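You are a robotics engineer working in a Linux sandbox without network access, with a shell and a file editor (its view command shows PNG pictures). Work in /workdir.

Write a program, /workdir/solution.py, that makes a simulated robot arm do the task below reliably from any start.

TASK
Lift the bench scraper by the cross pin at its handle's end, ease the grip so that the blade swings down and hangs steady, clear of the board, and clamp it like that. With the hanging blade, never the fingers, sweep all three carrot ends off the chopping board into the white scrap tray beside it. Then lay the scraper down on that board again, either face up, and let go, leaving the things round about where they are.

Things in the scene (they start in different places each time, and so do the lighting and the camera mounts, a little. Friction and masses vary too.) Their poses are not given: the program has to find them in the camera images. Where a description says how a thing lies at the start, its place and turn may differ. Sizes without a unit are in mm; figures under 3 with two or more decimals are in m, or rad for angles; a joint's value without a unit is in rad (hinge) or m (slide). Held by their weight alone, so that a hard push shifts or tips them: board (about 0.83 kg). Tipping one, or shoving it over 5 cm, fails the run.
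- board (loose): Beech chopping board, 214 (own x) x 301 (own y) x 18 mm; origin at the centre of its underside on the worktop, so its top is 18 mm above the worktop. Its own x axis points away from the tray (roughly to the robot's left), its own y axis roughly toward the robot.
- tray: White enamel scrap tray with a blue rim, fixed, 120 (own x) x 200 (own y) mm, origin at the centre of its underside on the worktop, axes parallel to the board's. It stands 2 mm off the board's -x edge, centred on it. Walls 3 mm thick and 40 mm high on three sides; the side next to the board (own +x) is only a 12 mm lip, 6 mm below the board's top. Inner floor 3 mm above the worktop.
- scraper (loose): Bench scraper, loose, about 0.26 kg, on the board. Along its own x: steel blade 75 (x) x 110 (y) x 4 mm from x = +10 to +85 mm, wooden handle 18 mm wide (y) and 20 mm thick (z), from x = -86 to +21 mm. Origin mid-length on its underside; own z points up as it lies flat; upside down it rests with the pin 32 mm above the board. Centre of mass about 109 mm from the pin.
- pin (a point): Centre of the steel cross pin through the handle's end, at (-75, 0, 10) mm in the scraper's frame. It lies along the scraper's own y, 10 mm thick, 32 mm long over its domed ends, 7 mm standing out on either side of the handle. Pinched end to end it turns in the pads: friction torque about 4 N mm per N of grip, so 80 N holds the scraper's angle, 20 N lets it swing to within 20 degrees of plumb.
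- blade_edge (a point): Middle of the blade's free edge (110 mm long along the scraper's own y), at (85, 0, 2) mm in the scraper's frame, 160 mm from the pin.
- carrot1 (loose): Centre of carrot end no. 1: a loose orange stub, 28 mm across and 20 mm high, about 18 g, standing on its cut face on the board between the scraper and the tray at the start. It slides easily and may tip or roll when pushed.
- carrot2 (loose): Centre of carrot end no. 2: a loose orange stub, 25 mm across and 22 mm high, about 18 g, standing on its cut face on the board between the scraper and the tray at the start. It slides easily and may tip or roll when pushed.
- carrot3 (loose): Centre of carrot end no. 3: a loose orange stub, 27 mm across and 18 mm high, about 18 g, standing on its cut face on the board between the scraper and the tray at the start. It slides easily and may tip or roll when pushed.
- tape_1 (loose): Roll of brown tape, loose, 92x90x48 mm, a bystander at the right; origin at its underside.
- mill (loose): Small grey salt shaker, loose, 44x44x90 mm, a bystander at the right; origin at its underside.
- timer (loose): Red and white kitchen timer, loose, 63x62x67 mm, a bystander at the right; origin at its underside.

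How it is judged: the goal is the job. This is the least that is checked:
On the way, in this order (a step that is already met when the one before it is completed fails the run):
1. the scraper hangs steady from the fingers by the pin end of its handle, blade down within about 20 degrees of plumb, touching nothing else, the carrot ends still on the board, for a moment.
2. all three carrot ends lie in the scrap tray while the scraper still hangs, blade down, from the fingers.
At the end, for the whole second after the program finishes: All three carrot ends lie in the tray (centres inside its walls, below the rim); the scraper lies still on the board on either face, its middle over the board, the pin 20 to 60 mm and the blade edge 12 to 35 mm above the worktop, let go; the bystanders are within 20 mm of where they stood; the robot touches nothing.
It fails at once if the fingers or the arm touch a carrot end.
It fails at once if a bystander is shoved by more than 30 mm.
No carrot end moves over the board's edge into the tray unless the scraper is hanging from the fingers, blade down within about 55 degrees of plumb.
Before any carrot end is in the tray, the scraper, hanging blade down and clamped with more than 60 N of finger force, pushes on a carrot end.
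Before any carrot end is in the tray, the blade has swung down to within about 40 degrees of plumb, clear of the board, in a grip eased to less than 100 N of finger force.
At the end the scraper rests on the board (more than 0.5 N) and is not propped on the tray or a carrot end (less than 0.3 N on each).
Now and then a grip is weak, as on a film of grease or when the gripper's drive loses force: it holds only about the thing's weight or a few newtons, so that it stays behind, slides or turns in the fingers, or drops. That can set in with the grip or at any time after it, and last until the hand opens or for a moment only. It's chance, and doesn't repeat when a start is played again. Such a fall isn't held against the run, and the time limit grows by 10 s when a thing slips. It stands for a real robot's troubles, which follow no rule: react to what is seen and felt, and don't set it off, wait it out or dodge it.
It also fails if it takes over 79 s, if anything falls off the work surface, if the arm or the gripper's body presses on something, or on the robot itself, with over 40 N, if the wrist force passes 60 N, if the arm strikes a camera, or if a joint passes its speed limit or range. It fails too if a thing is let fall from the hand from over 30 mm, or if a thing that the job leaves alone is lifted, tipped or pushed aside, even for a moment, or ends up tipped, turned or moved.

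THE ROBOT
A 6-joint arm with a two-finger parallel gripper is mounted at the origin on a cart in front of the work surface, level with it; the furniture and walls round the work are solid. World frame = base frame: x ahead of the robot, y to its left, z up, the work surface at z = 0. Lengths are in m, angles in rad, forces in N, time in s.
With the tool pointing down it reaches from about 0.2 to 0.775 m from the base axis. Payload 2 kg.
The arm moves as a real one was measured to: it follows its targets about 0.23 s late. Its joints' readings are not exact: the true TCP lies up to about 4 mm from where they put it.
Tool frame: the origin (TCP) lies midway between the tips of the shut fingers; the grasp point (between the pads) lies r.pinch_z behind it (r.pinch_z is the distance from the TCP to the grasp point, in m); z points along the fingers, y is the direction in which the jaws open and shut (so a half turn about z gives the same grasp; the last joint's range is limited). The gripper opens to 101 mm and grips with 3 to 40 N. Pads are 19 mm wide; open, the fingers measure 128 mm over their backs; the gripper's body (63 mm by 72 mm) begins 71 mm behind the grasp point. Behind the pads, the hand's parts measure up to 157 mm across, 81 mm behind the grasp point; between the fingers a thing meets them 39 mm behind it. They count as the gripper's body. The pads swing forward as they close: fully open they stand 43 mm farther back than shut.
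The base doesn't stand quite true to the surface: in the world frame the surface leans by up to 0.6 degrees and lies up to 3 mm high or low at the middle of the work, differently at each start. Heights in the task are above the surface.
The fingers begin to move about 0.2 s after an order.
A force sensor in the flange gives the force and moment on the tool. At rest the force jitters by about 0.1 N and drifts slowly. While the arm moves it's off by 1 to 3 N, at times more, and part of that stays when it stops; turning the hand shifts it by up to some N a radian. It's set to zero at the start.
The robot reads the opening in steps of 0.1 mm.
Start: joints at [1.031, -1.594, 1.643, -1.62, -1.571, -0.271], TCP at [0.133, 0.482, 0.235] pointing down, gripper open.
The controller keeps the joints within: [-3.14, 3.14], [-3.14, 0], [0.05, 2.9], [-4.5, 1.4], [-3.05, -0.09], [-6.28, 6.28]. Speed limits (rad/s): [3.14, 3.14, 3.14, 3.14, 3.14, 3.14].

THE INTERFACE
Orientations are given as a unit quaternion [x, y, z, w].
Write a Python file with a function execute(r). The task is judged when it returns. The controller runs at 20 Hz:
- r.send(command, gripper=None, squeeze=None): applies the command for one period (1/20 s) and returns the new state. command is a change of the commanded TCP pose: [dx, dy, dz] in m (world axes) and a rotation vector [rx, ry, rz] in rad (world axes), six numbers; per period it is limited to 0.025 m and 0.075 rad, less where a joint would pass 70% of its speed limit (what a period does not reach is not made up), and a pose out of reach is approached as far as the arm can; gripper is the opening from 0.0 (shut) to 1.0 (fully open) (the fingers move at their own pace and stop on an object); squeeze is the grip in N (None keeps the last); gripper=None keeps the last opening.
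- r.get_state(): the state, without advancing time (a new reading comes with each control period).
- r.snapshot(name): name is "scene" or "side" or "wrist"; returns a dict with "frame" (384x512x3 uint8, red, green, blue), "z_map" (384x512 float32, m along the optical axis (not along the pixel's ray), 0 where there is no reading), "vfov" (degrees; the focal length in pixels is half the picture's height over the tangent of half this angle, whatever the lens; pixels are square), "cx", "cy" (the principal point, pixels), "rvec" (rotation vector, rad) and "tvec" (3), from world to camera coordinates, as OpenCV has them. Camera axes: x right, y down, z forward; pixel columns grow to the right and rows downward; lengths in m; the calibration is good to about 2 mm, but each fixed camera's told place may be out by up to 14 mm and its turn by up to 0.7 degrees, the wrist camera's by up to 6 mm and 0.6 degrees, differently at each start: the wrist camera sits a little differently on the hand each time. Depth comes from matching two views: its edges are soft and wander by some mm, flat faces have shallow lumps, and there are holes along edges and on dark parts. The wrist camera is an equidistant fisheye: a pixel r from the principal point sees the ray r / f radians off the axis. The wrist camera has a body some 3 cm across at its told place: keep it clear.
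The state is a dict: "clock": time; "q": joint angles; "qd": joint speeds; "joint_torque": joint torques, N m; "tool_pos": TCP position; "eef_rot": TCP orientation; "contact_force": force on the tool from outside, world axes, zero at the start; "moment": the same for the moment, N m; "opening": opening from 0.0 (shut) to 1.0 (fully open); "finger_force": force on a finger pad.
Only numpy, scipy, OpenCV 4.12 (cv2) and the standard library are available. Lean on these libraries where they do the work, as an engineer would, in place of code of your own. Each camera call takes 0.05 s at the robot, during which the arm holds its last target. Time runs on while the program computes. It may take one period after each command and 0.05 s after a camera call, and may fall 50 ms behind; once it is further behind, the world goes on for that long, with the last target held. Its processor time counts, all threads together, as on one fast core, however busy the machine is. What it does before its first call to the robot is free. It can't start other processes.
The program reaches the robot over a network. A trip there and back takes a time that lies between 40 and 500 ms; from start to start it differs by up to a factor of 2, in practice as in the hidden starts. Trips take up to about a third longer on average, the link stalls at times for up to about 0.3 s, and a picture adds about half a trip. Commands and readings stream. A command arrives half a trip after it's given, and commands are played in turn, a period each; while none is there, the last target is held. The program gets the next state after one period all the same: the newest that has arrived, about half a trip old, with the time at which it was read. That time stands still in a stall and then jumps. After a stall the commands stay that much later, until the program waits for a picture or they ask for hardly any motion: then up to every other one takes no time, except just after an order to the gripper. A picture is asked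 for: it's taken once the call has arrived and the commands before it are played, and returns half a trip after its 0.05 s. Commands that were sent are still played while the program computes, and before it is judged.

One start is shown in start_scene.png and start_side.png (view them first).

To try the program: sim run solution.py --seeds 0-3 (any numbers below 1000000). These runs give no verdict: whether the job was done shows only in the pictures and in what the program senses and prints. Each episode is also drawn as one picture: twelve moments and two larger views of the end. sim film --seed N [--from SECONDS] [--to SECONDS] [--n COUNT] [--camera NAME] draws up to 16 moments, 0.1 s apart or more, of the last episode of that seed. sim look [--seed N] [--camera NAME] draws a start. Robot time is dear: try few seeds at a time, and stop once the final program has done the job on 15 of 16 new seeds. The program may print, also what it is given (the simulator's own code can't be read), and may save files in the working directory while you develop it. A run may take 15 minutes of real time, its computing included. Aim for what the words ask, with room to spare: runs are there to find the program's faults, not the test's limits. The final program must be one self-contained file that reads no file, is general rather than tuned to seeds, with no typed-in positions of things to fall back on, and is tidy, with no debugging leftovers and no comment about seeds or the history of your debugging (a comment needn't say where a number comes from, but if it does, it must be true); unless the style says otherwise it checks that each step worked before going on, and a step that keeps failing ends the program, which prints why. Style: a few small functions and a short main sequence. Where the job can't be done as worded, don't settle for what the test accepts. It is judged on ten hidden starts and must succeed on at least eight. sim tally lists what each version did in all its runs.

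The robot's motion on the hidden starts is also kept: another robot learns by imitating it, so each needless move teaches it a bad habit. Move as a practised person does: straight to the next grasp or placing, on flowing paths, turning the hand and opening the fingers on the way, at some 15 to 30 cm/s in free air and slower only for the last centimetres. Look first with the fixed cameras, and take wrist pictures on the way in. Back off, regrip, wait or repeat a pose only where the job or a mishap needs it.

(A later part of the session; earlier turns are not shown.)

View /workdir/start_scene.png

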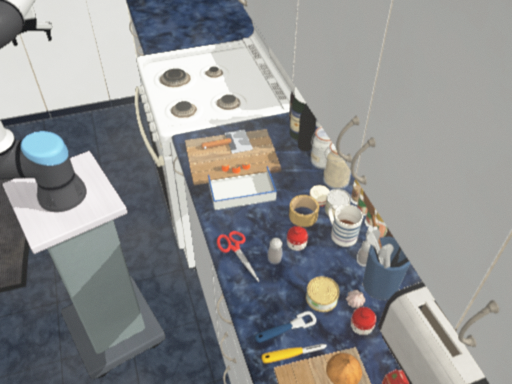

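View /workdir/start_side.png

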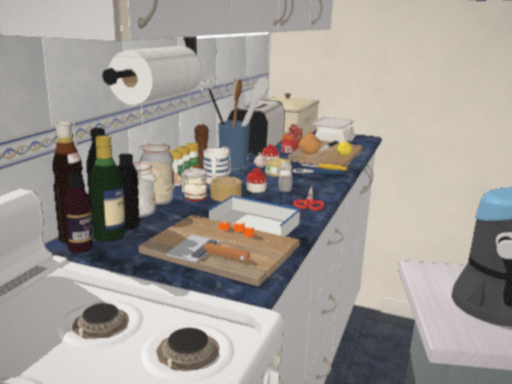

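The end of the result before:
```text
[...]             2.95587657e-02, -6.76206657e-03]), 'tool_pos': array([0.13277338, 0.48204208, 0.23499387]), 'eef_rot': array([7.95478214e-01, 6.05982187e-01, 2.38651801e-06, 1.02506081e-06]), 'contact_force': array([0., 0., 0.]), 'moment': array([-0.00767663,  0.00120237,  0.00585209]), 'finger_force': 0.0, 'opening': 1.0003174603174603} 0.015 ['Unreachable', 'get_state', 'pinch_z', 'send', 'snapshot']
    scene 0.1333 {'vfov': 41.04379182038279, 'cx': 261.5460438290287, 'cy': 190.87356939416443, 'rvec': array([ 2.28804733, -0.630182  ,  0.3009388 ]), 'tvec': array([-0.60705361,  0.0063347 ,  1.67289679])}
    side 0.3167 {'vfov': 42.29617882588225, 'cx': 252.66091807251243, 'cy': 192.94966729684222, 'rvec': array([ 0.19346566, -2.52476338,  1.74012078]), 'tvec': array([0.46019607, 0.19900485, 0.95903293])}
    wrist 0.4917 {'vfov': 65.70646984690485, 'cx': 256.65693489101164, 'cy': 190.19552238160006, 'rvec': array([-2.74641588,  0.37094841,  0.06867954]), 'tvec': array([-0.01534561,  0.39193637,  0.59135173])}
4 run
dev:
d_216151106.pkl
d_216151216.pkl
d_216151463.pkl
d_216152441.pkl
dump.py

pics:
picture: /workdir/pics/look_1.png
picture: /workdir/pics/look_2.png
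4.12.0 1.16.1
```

```bash
cd /workdir; cat > dev/v.py <<'E'
import pickle,glob,cv2,numpy as np
rows=[]
for f in sorted(glob.glob('dev/d_*.pkl')):
    d=pickle.load(open(f,'rb'))
    row=[]
    for n in('scene','side','wrist'):
        row.append(d[n]['frame'][...,::-1])
        R=cv2.Rodrigues(d[n]['rvec'])[0]; print(n,-R.T@d[n]['tvec'],R[2])
    rows.append(np.hstack(row))
cv2.imwrite('dev/a.png',np.vstack(rows))
from scipy.spatial.transform import Rotation as Ro
s=d['state'];T=Ro.from_quat(s['eef_rot']).as_matrix();print(T); print(T.T@(-R.T@d['wrist']['tvec']-s['tool_pos'])); print(T.T@R.T)
E
python3 dev/v.py
```

View /workdir/dev/a.png

View /workdir/pics/look_1.png

```text
scene [-0.121891   -1.32978946  1.20428936] [ 0.38015953  0.59684078 -0.7065832 ]
side [0.35127829 0.87662258 0.51266628] [ 0.11550814 -0.92897526 -0.35165727]
wrist [0.16831819 0.55560024 0.40807302] [-0.09574345 -0.35127935 -0.93136245]
scene [-0.1291522  -1.30691717  1.20101003] [ 0.38784238  0.59408848 -0.70472488]
side [0.34545537 0.88310858 0.52144734] [ 0.12802229 -0.9253521  -0.35683859]
wrist [0.16831838 0.55559879 0.40807522] [-0.09574355 -0.35127941 -0.93136242]
scene [-0.09249313 -1.30169055  1.2073839 ] [ 0.38493299  0.5909474  -0.70894835]
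side [0.37336711 0.88390649 0.52765123] [ 0.09281081 -0.92777361 -0.36141706]
wrist [0.16831524 0.55560191 0.40807703] [-0.0957434  -0.35127929 -0.93136248]
scene [-0.13145015 -1.32527523  1.19912986] [ 0.3871539   0.59514058 -0.70421555]
side [0.37536192 0.87983338 0.53149767] [ 0.12140089 -0.92296543 -0.36523504]
wrist [0.16831699 0.55559499 0.40808595] [-0.0957434  -0.35127956 -0.93136238]
[[ 2.65571179e-01  9.64091256e-01  5.03918335e-06]
 [ 9.64091256e-01 -2.65571179e-01  1.26154771e-06]
 [ 2.55450898e-06  4.52320189e-06 -1.00000000e+00]]
[ 0.08035151  0.01473453 -0.17309181]
[[ 4.54719811e-04 -9.31361855e-01 -3.64094615e-01]
 [ 9.99999514e-01  1.05066398e-04  9.80142908e-04]
 [-8.74613608e-04 -3.64094883e-01  9.31361450e-01]]
```

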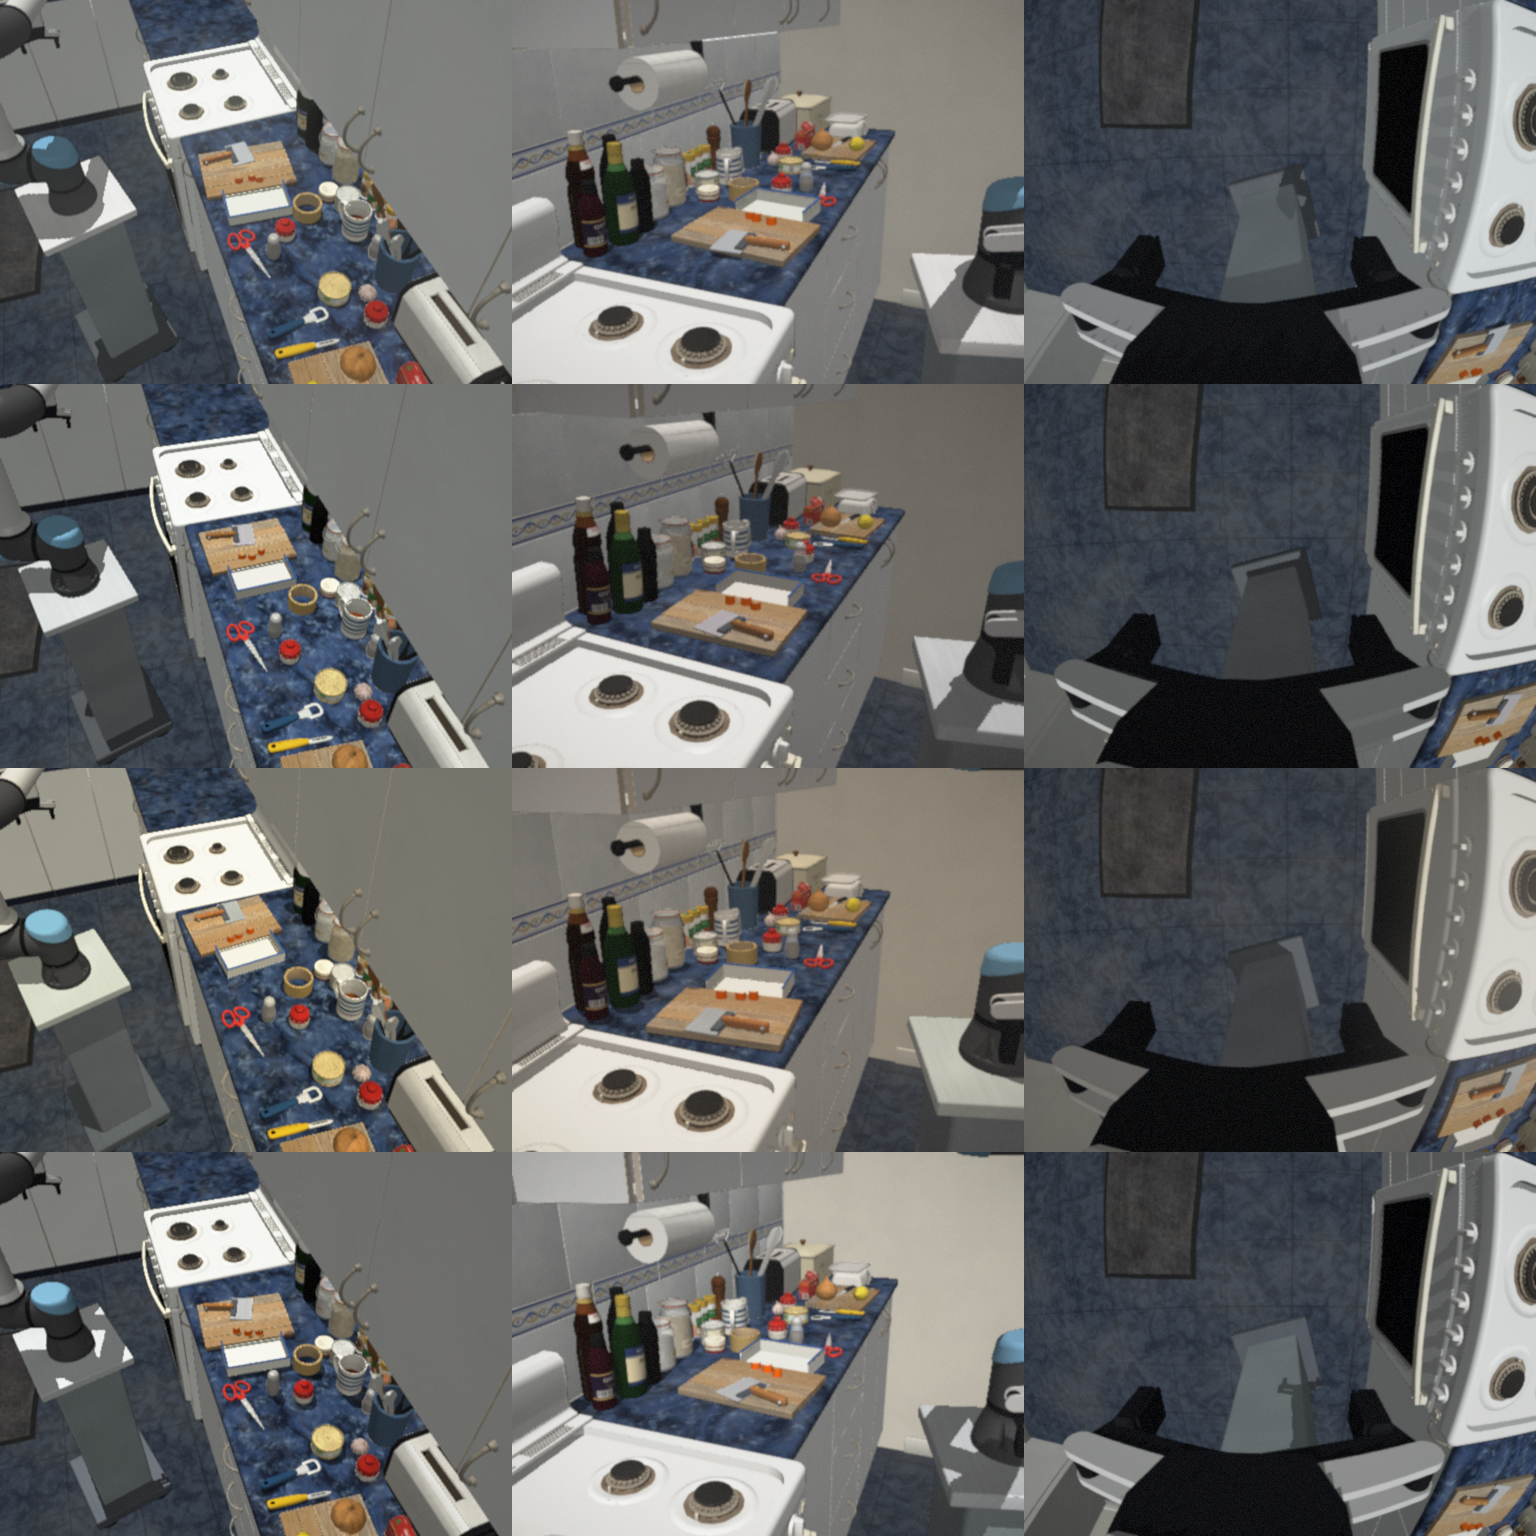

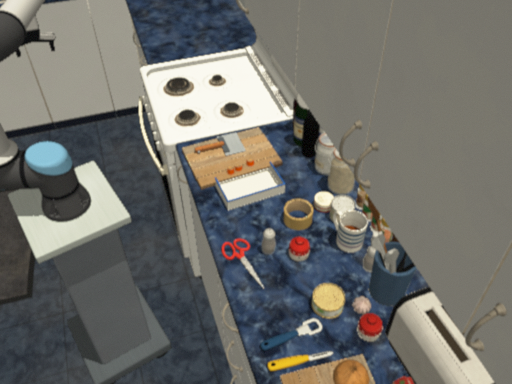

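```bash
cd /workdir; cat > dev/lib.py <<'E'
import pickle,glob,cv2,numpy as np
def rays(s,fish):
    h,w=s['z_map'].shape; f=h/2/np.tan(np.radians(s['vfov'])/2)
    u,v=np.meshgrid((np.arange(w)-s['cx'])/f,(np.arange(h)-s['cy'])/f)
    if fish:
        r=np.hypot(u,v)+1e-9;k=np.tan(np.minimum(r,1.5))/r;u,v=u*k,v*k
    return np.dstack([u,v,np.ones_like(u)])
def cloud(s,fish=False):
    R=cv2.Rodrigues(s['rvec'])[0]
    return (rays(s,fish)*s['z_map'][...,None]-s['tvec'])@R
def proj(s,P,fish):
    R=cv2.Rodrigues(s['rvec'])[0];c=P@R.T+s['tvec'];f=192/np.tan(np.radians(s['vfov'])/2)
    u,v=c[...,0]/c[...,2],c[...,1]/c[...,2]
    if fish:
        r=np.hypot(u,v)+1e-9;k=np.arctan(r)/r;u,v=u*k,v*k
    return (u*f+s['cx']).astype('f4'),(v*f+s['cy']).astype('f4')
def ortho(s,z,fish,x0=.3,x1=.85,y0=-.25,y1=.3,res=.001):
    X,Y=np.meshgrid(np.arange(x0,x1,res),np.arange(y1,y0,-res))
    u,v=proj(s,np.dstack([X,Y,X*0+z]),fish)
    im=cv2.remap(s['frame'][...,::-1].copy(),u,v,cv2.INTER_CUBIC)
    H=cloud(s,fish)[...,2]; H[s['z_map']==0]=-1
    hm=cv2.remap(H.astype('f4'),u,v,cv2.INTER_NEAREST)
    hc=cv2.applyColorMap(np.clip((hm+.01)/.07*255,0,255).astype('u1'),cv2.COLORMAP_TURBO)
    return im,hc
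E
cat > dev/v2.py <<'E'
from lib import *
rows=[]
for f in sorted(glob.glob('d_*.pkl'))[:3]:
    d=pickle.load(open(f,'rb'))
    rows.append(np.hstack([*ortho(d['scene'],.018,0,res=.0012),*ortho(d['side'],.018,0,res=.0012)]))
cv2.imwrite('a.png',np.vstack(rows))
E
cd dev; python3 v2.py
```

View /workdir/dev/a.png

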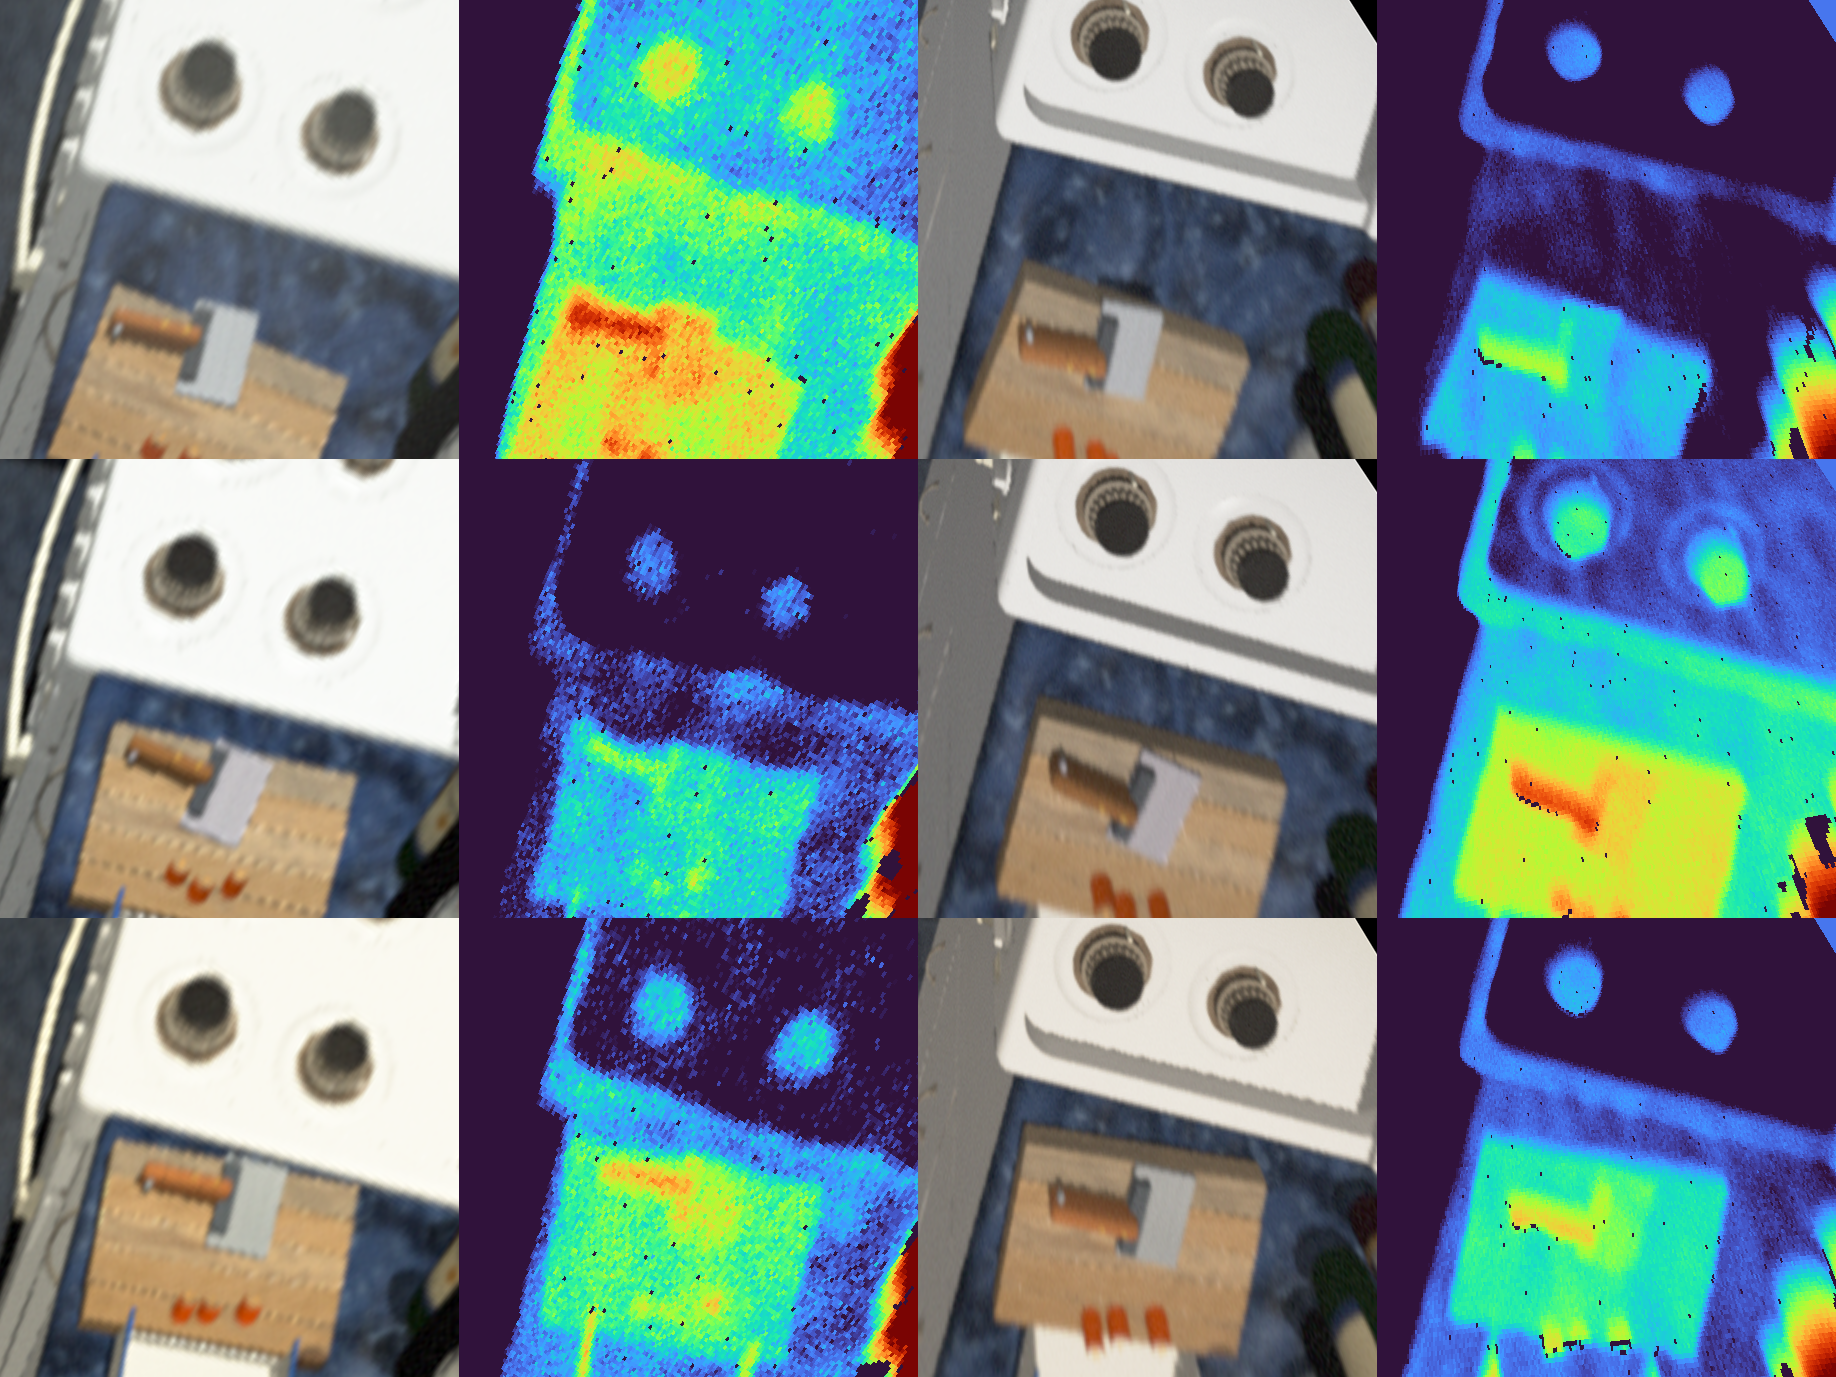

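```bash
cd /workdir/dev; cat > v3.py <<'E'
from lib import *
rows=[]
for f in sorted(glob.glob('d_*.pkl'))[:4]:
    d=pickle.load(open(f,'rb'))
    P=np.vstack([cloud(d[n])[d[n]['z_map']>0] for n in('scene','side')]);C=np.vstack([d[n]['frame'][d[n]['z_map']>0] for n in('scene','side')])[:,::-1]
    a=np.radians(-15);u=P[:,0]*np.cos(a)+P[:,1]*np.sin(a);v=-P[:,0]*np.sin(a)+P[:,1]*np.cos(a)
    m=(abs(v+0.0)<.3)&(u>0)&(u<1.1)&(P[:,2]>-.1)&(P[:,2]<.9)
    im=np.zeros((500,550,3),'u1');im[((.9-P[m,2])*500).astype(int).clip(0,499),(u[m]*500).astype(int)]=C[m]
    m=(abs(P[:,1]+.1)<.5)&(P[:,0]>0)&(P[:,0]<1.1)&(P[:,2]>-.05)&(P[:,2]<.9)
    Q=P[m];o=np.argsort(Q[:,2]);Q=Q[o]
    t=np.zeros((500,550,3),'u1');t[((.4-Q[:,1])*500).astype(int),(Q[:,0]*500).astype(int)]=cv2.applyColorMap((Q[:,2:]/.6*255).clip(0,255).astype('u1'),cv2.COLORMAP_TURBO)[:,0]
    for k in (im,t):
        k[::50,::3]=128;k[::3,::50]=128
    rows.append(np.vstack([im,t]))
cv2.imwrite('a.png',np.hstack(rows[:3]))
E
python3 v3.py
```

View /workdir/dev/a.png

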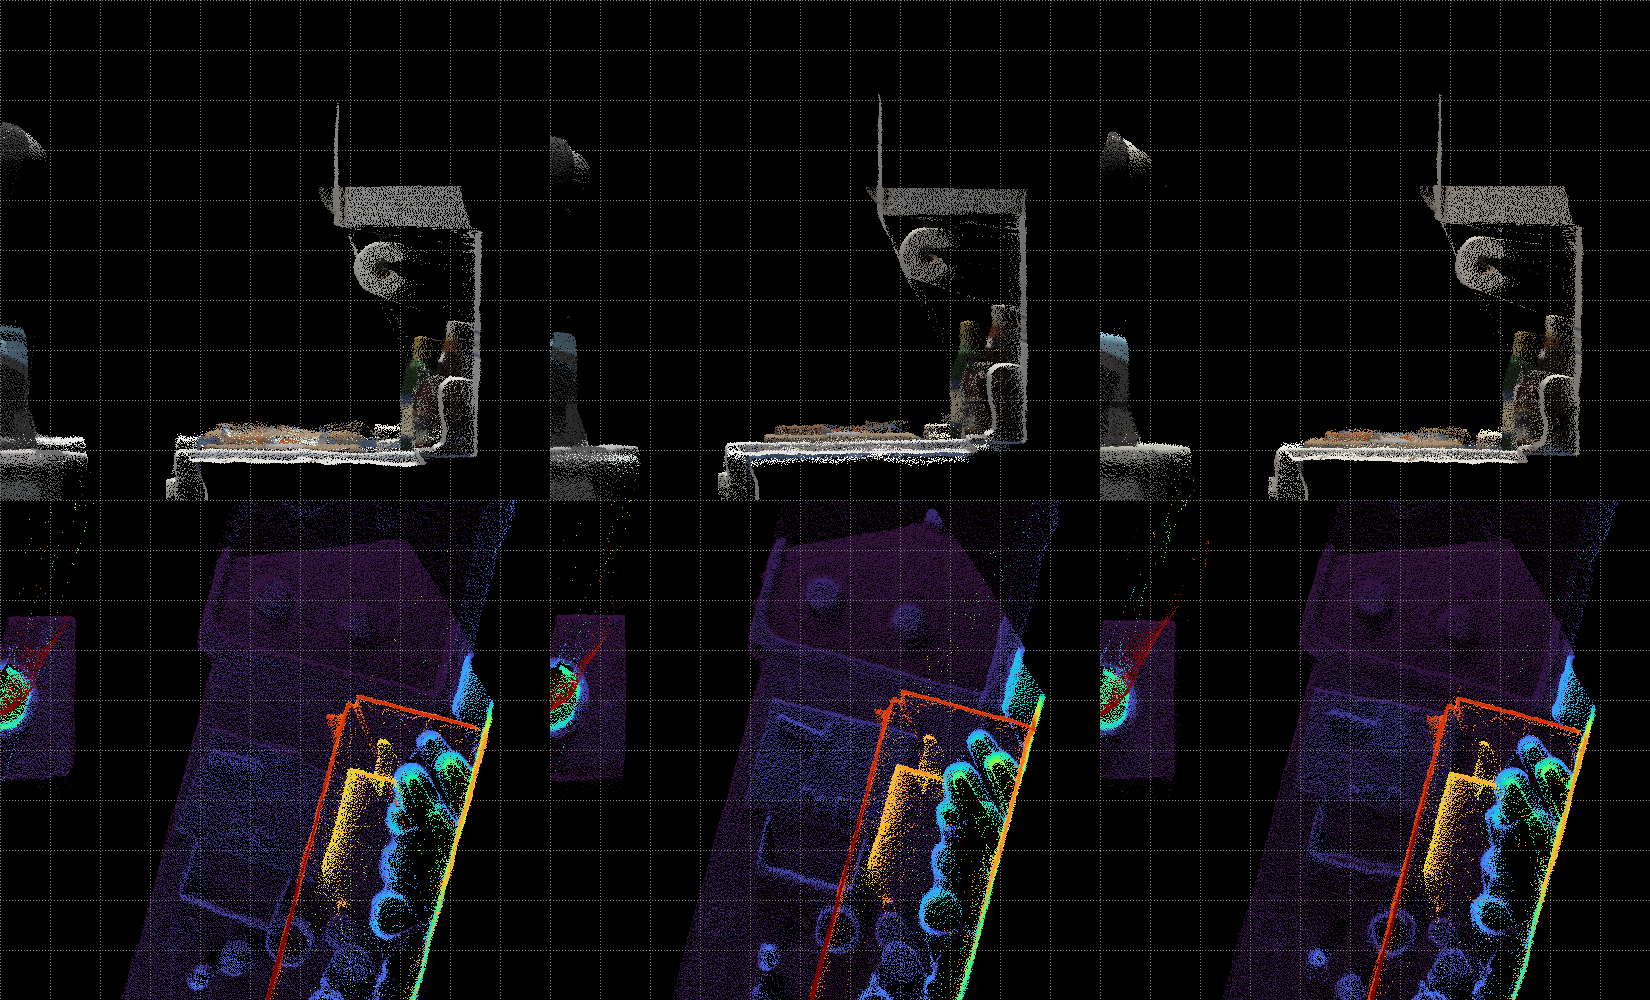

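```bash
cd /workdir/dev; mkdir -p old; mv d_*.pkl old/; cat > e1.py <<'E'
import pickle, time, numpy as np
from scipy.spatial.transform import Rotation as Ro
def down(yaw): return Ro.from_euler('z',yaw)*Ro.from_euler('x',np.pi)
def execute(r):
    s=r.get_state(); d={'shots':[],'log':[]}
    cur=[s['tool_pos'].copy(),Ro.from_quat(s['eef_rot'])]
    def go(p,R,T,g=None):
        p0,R0=cur; w=(R*R0.inv()).as_rotvec(); n=int(T*20); last=0
        for i in range(1,n+1):
            t=i/n; a=t**3*(10-15*t+6*t*t)
            s=r.send(np.r_[(np.array(p)-p0)*(a-last),w*(a-last)],gripper=g); last=a; d['log'].append(s)
        cur[:]=[np.array(p),R]
    def wait(n,g=None):
        for i in range(n): d['log'].append(r.send(np.zeros(6),gripper=g))
    def shot(n):
        x=r.snapshot(n); x['state']=r.get_state(); x['name']=n; d['shots'].append(x)
    shot('side');shot('scene');shot('wrist')
    go([.47,-.06,.18],down(-.3),3,.55); shot('wrist'); wait(10); shot('wrist')
    go([.45,-.05,.08],down(-.3),1); shot('wrist'); wait(10); shot('wrist')
    wait(20,0.); shot('wrist')
    pickle.dump(d,open('/workdir/dev/d_%d.pkl'%(time.time()*1000%1e9),'wb'))
E
cd ..; sim run dev/e1.py --seeds 4-7; cd dev; cat > v.py <<'E'
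from lib import *
rows=[]
for f in sorted(glob.glob('d_*.pkl')):
    d=pickle.load(open(f,'rb'))
    rows.append(np.hstack([d['shots'][i]['frame'][...,::-1] for i in (3,6,7)]+[cv2.applyColorMap((d['shots'][6]['z_map']/.3*255).clip(0,255).astype('u1'),cv2.COLORMAP_TURBO)]))
cv2.imwrite('a.png',np.vstack(rows))
E
python3 v.py
```

View /workdir/dev/a.png

```text
seed 4: ran (8.89 s)
  peaks (forces smoothed over 0.04 s; joint_speed as a share of its limit): {'wrist_N': 0.57, 'joint_speed': 0.34}
seed 5: ran (8.87 s)
  peaks (forces smoothed over 0.04 s; joint_speed as a share of its limit): {'wrist_N': 0.53, 'joint_speed': 0.34}
seed 6: ran (8.97 s)
  peaks (forces smoothed over 0.04 s; joint_speed as a share of its limit): {'wrist_N': 0.56, 'joint_speed': 0.34}
seed 7: ran (9.11 s)
  peaks (forces smoothed over 0.04 s; joint_speed as a share of its limit): {'wrist_N': 0.75, 'joint_speed': 0.34}
seed 4 drawn, picture: /workdir/pics/film_8_4.png
seed 5 drawn, picture: /workdir/pics/film_8_5.png
seed 6 drawn, picture: /workdir/pics/film_8_6.png
seed 7 drawn, picture: /workdir/pics/film_8_7.png
4 run
```

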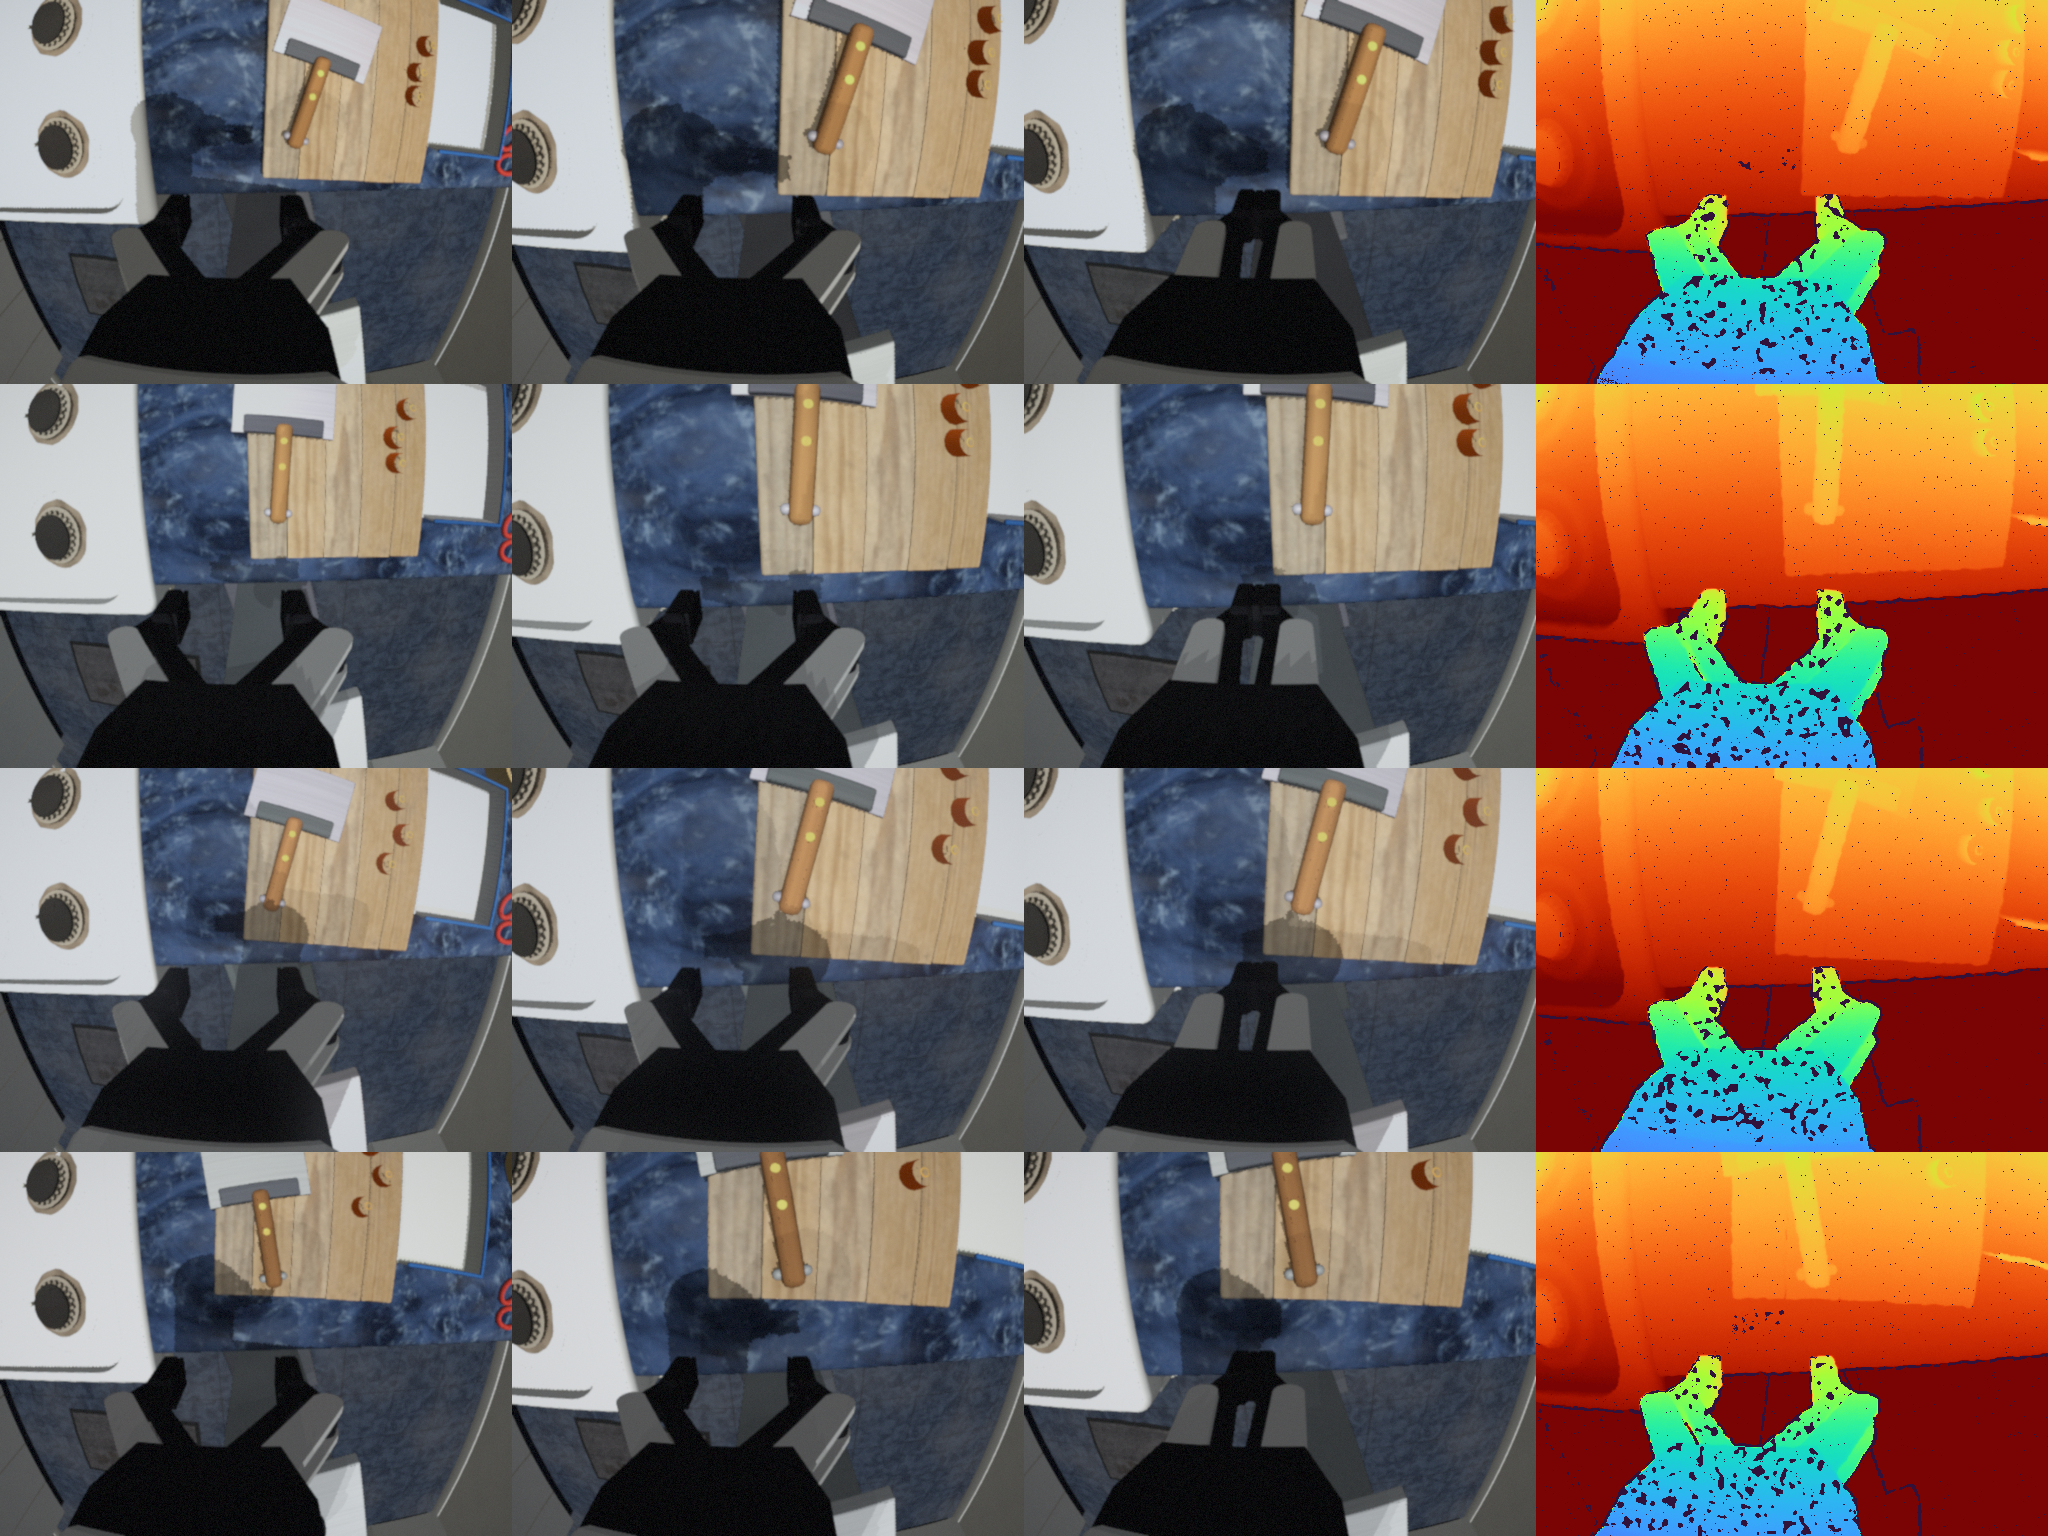

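```bash
cd /workdir/dev; cat > v2.py <<'E'
from lib import *
from scipy.spatial.transform import Rotation as Ro
rows=[]
for f in sorted(glob.glob('d_*.pkl')):
    d=pickle.load(open(f,'rb'))
    S=d['shots']
    for s in S[2:]:
        st=s['state'];T=Ro.from_quat(st['eef_rot']).as_matrix();R=cv2.Rodrigues(s['rvec'])[0]
        print(round(st['clock'],2),st['tool_pos'].round(4),(T.T@(-R.T@s['tvec']-st['tool_pos'])).round(4),st['opening'])
    print(Ro.from_matrix(T.T@R.T).as_rotvec(), T.T@(-R.T@s['tvec']-st['tool_pos']))
    row=list(ortho(S[4],.018,1,.33,.73,-.3,.05,.0008))
    for k in (6,7):
        s=S[k];st=S[k]['state'];T=Ro.from_quat(st['eef_rot']).as_matrix()
        P=(cloud(s,1)[s['z_map']>0]-st['tool_pos'])@T
        m=(P[:,2]<.02)&(P[:,2]>-.11)&(abs(P[:,1])<.07)&(abs(P[:,0])<.05);P=P[m]
        im=np.zeros((row[0].shape[0],440,3),'u1')
        im[((.02-P[:,2])*3000).astype(int),((P[:,1]+.07)*3000).astype(int)]=cv2.applyColorMap(((P[:,:1]+.01)/.04*255).clip(0,255).astype('u1'),cv2.COLORMAP_TURBO)[:,0]
        im[::30,::3]=128;im[::3,::30]=128;im[60]=255;im[:,210]=255
        row.append(im)
    rows.append(np.hstack(row))
cv2.imwrite('a.png',np.vstack(rows))
E
python3 v2.py
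```

View /workdir/dev/a.png

```text
0.64 [0.1328 0.482  0.235 ] [ 0.0804  0.0147 -0.1731] 1.0003174603174603
3.83 [ 0.4687 -0.0578  0.1802] [ 0.0787  0.0127 -0.1733] 0.5504464285714286
4.49 [ 0.47 -0.06  0.18] [ 0.0803  0.0147 -0.1731] 0.5504464285714286
5.67 [ 0.4512 -0.0506  0.0856] [ 0.0818  0.015  -0.1788] 0.5504464285714286
6.34 [ 0.45 -0.05  0.08] [ 0.0804  0.0147 -0.1731] 0.5504464285714286
7.52 [ 0.45 -0.05  0.08] [ 0.0804  0.0147 -0.1731] -0.0
[-0.29310322 -0.2916215   1.55067633] [ 0.0803533   0.01473803 -0.17309421]
0.48 [0.1328 0.482  0.235 ] [ 0.0804  0.0147 -0.1731] 1.0003174603174603
3.86 [ 0.4687 -0.0578  0.1802] [ 0.0787  0.0127 -0.1733] 0.5504464285714286
4.55 [ 0.47 -0.06  0.18] [ 0.0804  0.0147 -0.1731] 0.5504464285714286
5.76 [ 0.451  -0.0505  0.0848] [ 0.0819  0.015  -0.1794] 0.5504464285714286
6.44 [ 0.45 -0.05  0.08] [ 0.0804  0.0147 -0.1731] 0.5504464285714286
7.64 [ 0.45 -0.05  0.08] [ 0.0804  0.0147 -0.1731] -0.0
[-0.29310439 -0.29161932  1.55066453] [ 0.08035822  0.01472731 -0.17308696]
0.51 [0.1328 0.482  0.235 ] [ 0.0804  0.0147 -0.1731] 1.0003174603174603
3.73 [ 0.4687 -0.0578  0.1802] [ 0.0787  0.0127 -0.1733] 0.5504464285714286
4.47 [ 0.47 -0.06  0.18] [ 0.0804  0.0147 -0.1731] 0.5504464285714286
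5.64 [ 0.4513 -0.0506  0.086 ] [ 0.0815  0.0149 -0.1777] 0.5504464285714286
6.36 [ 0.45 -0.05  0.08] [ 0.0804  0.0147 -0.1731] 0.5504464285714286
7.55 [ 0.45 -0.05  0.08] [ 0.0804  0.0147 -0.1731] -0.0
[-0.29311283 -0.29162965  1.55066301] [ 0.08035855  0.01472782 -0.17308123]
0.54 [0.1328 0.482  0.235 ] [ 0.0804  0.0147 -0.1731] 1.0003174603174603
3.88 [ 0.4689 -0.0581  0.1802] [ 0.0785  0.0124 -0.1733] 0.5504464285714286
4.6 [ 0.47 -0.06  0.18] [ 0.0804  0.0147 -0.1731] 0.5504464285714286
5.81 [ 0.4511 -0.0506  0.0853] [ 0.0819  0.015  -0.1792] 0.5504464285714286
6.53 [ 0.45 -0.05  0.08] [ 0.0804  0.0147 -0.1731] 0.5504464285714286
7.74 [ 0.45 -0.05  0.08] [ 0.0804  0.0147 -0.1731] -0.0
[-0.29311412 -0.29162753  1.55065122] [ 0.08035967  0.01471892 -0.17308099]
```

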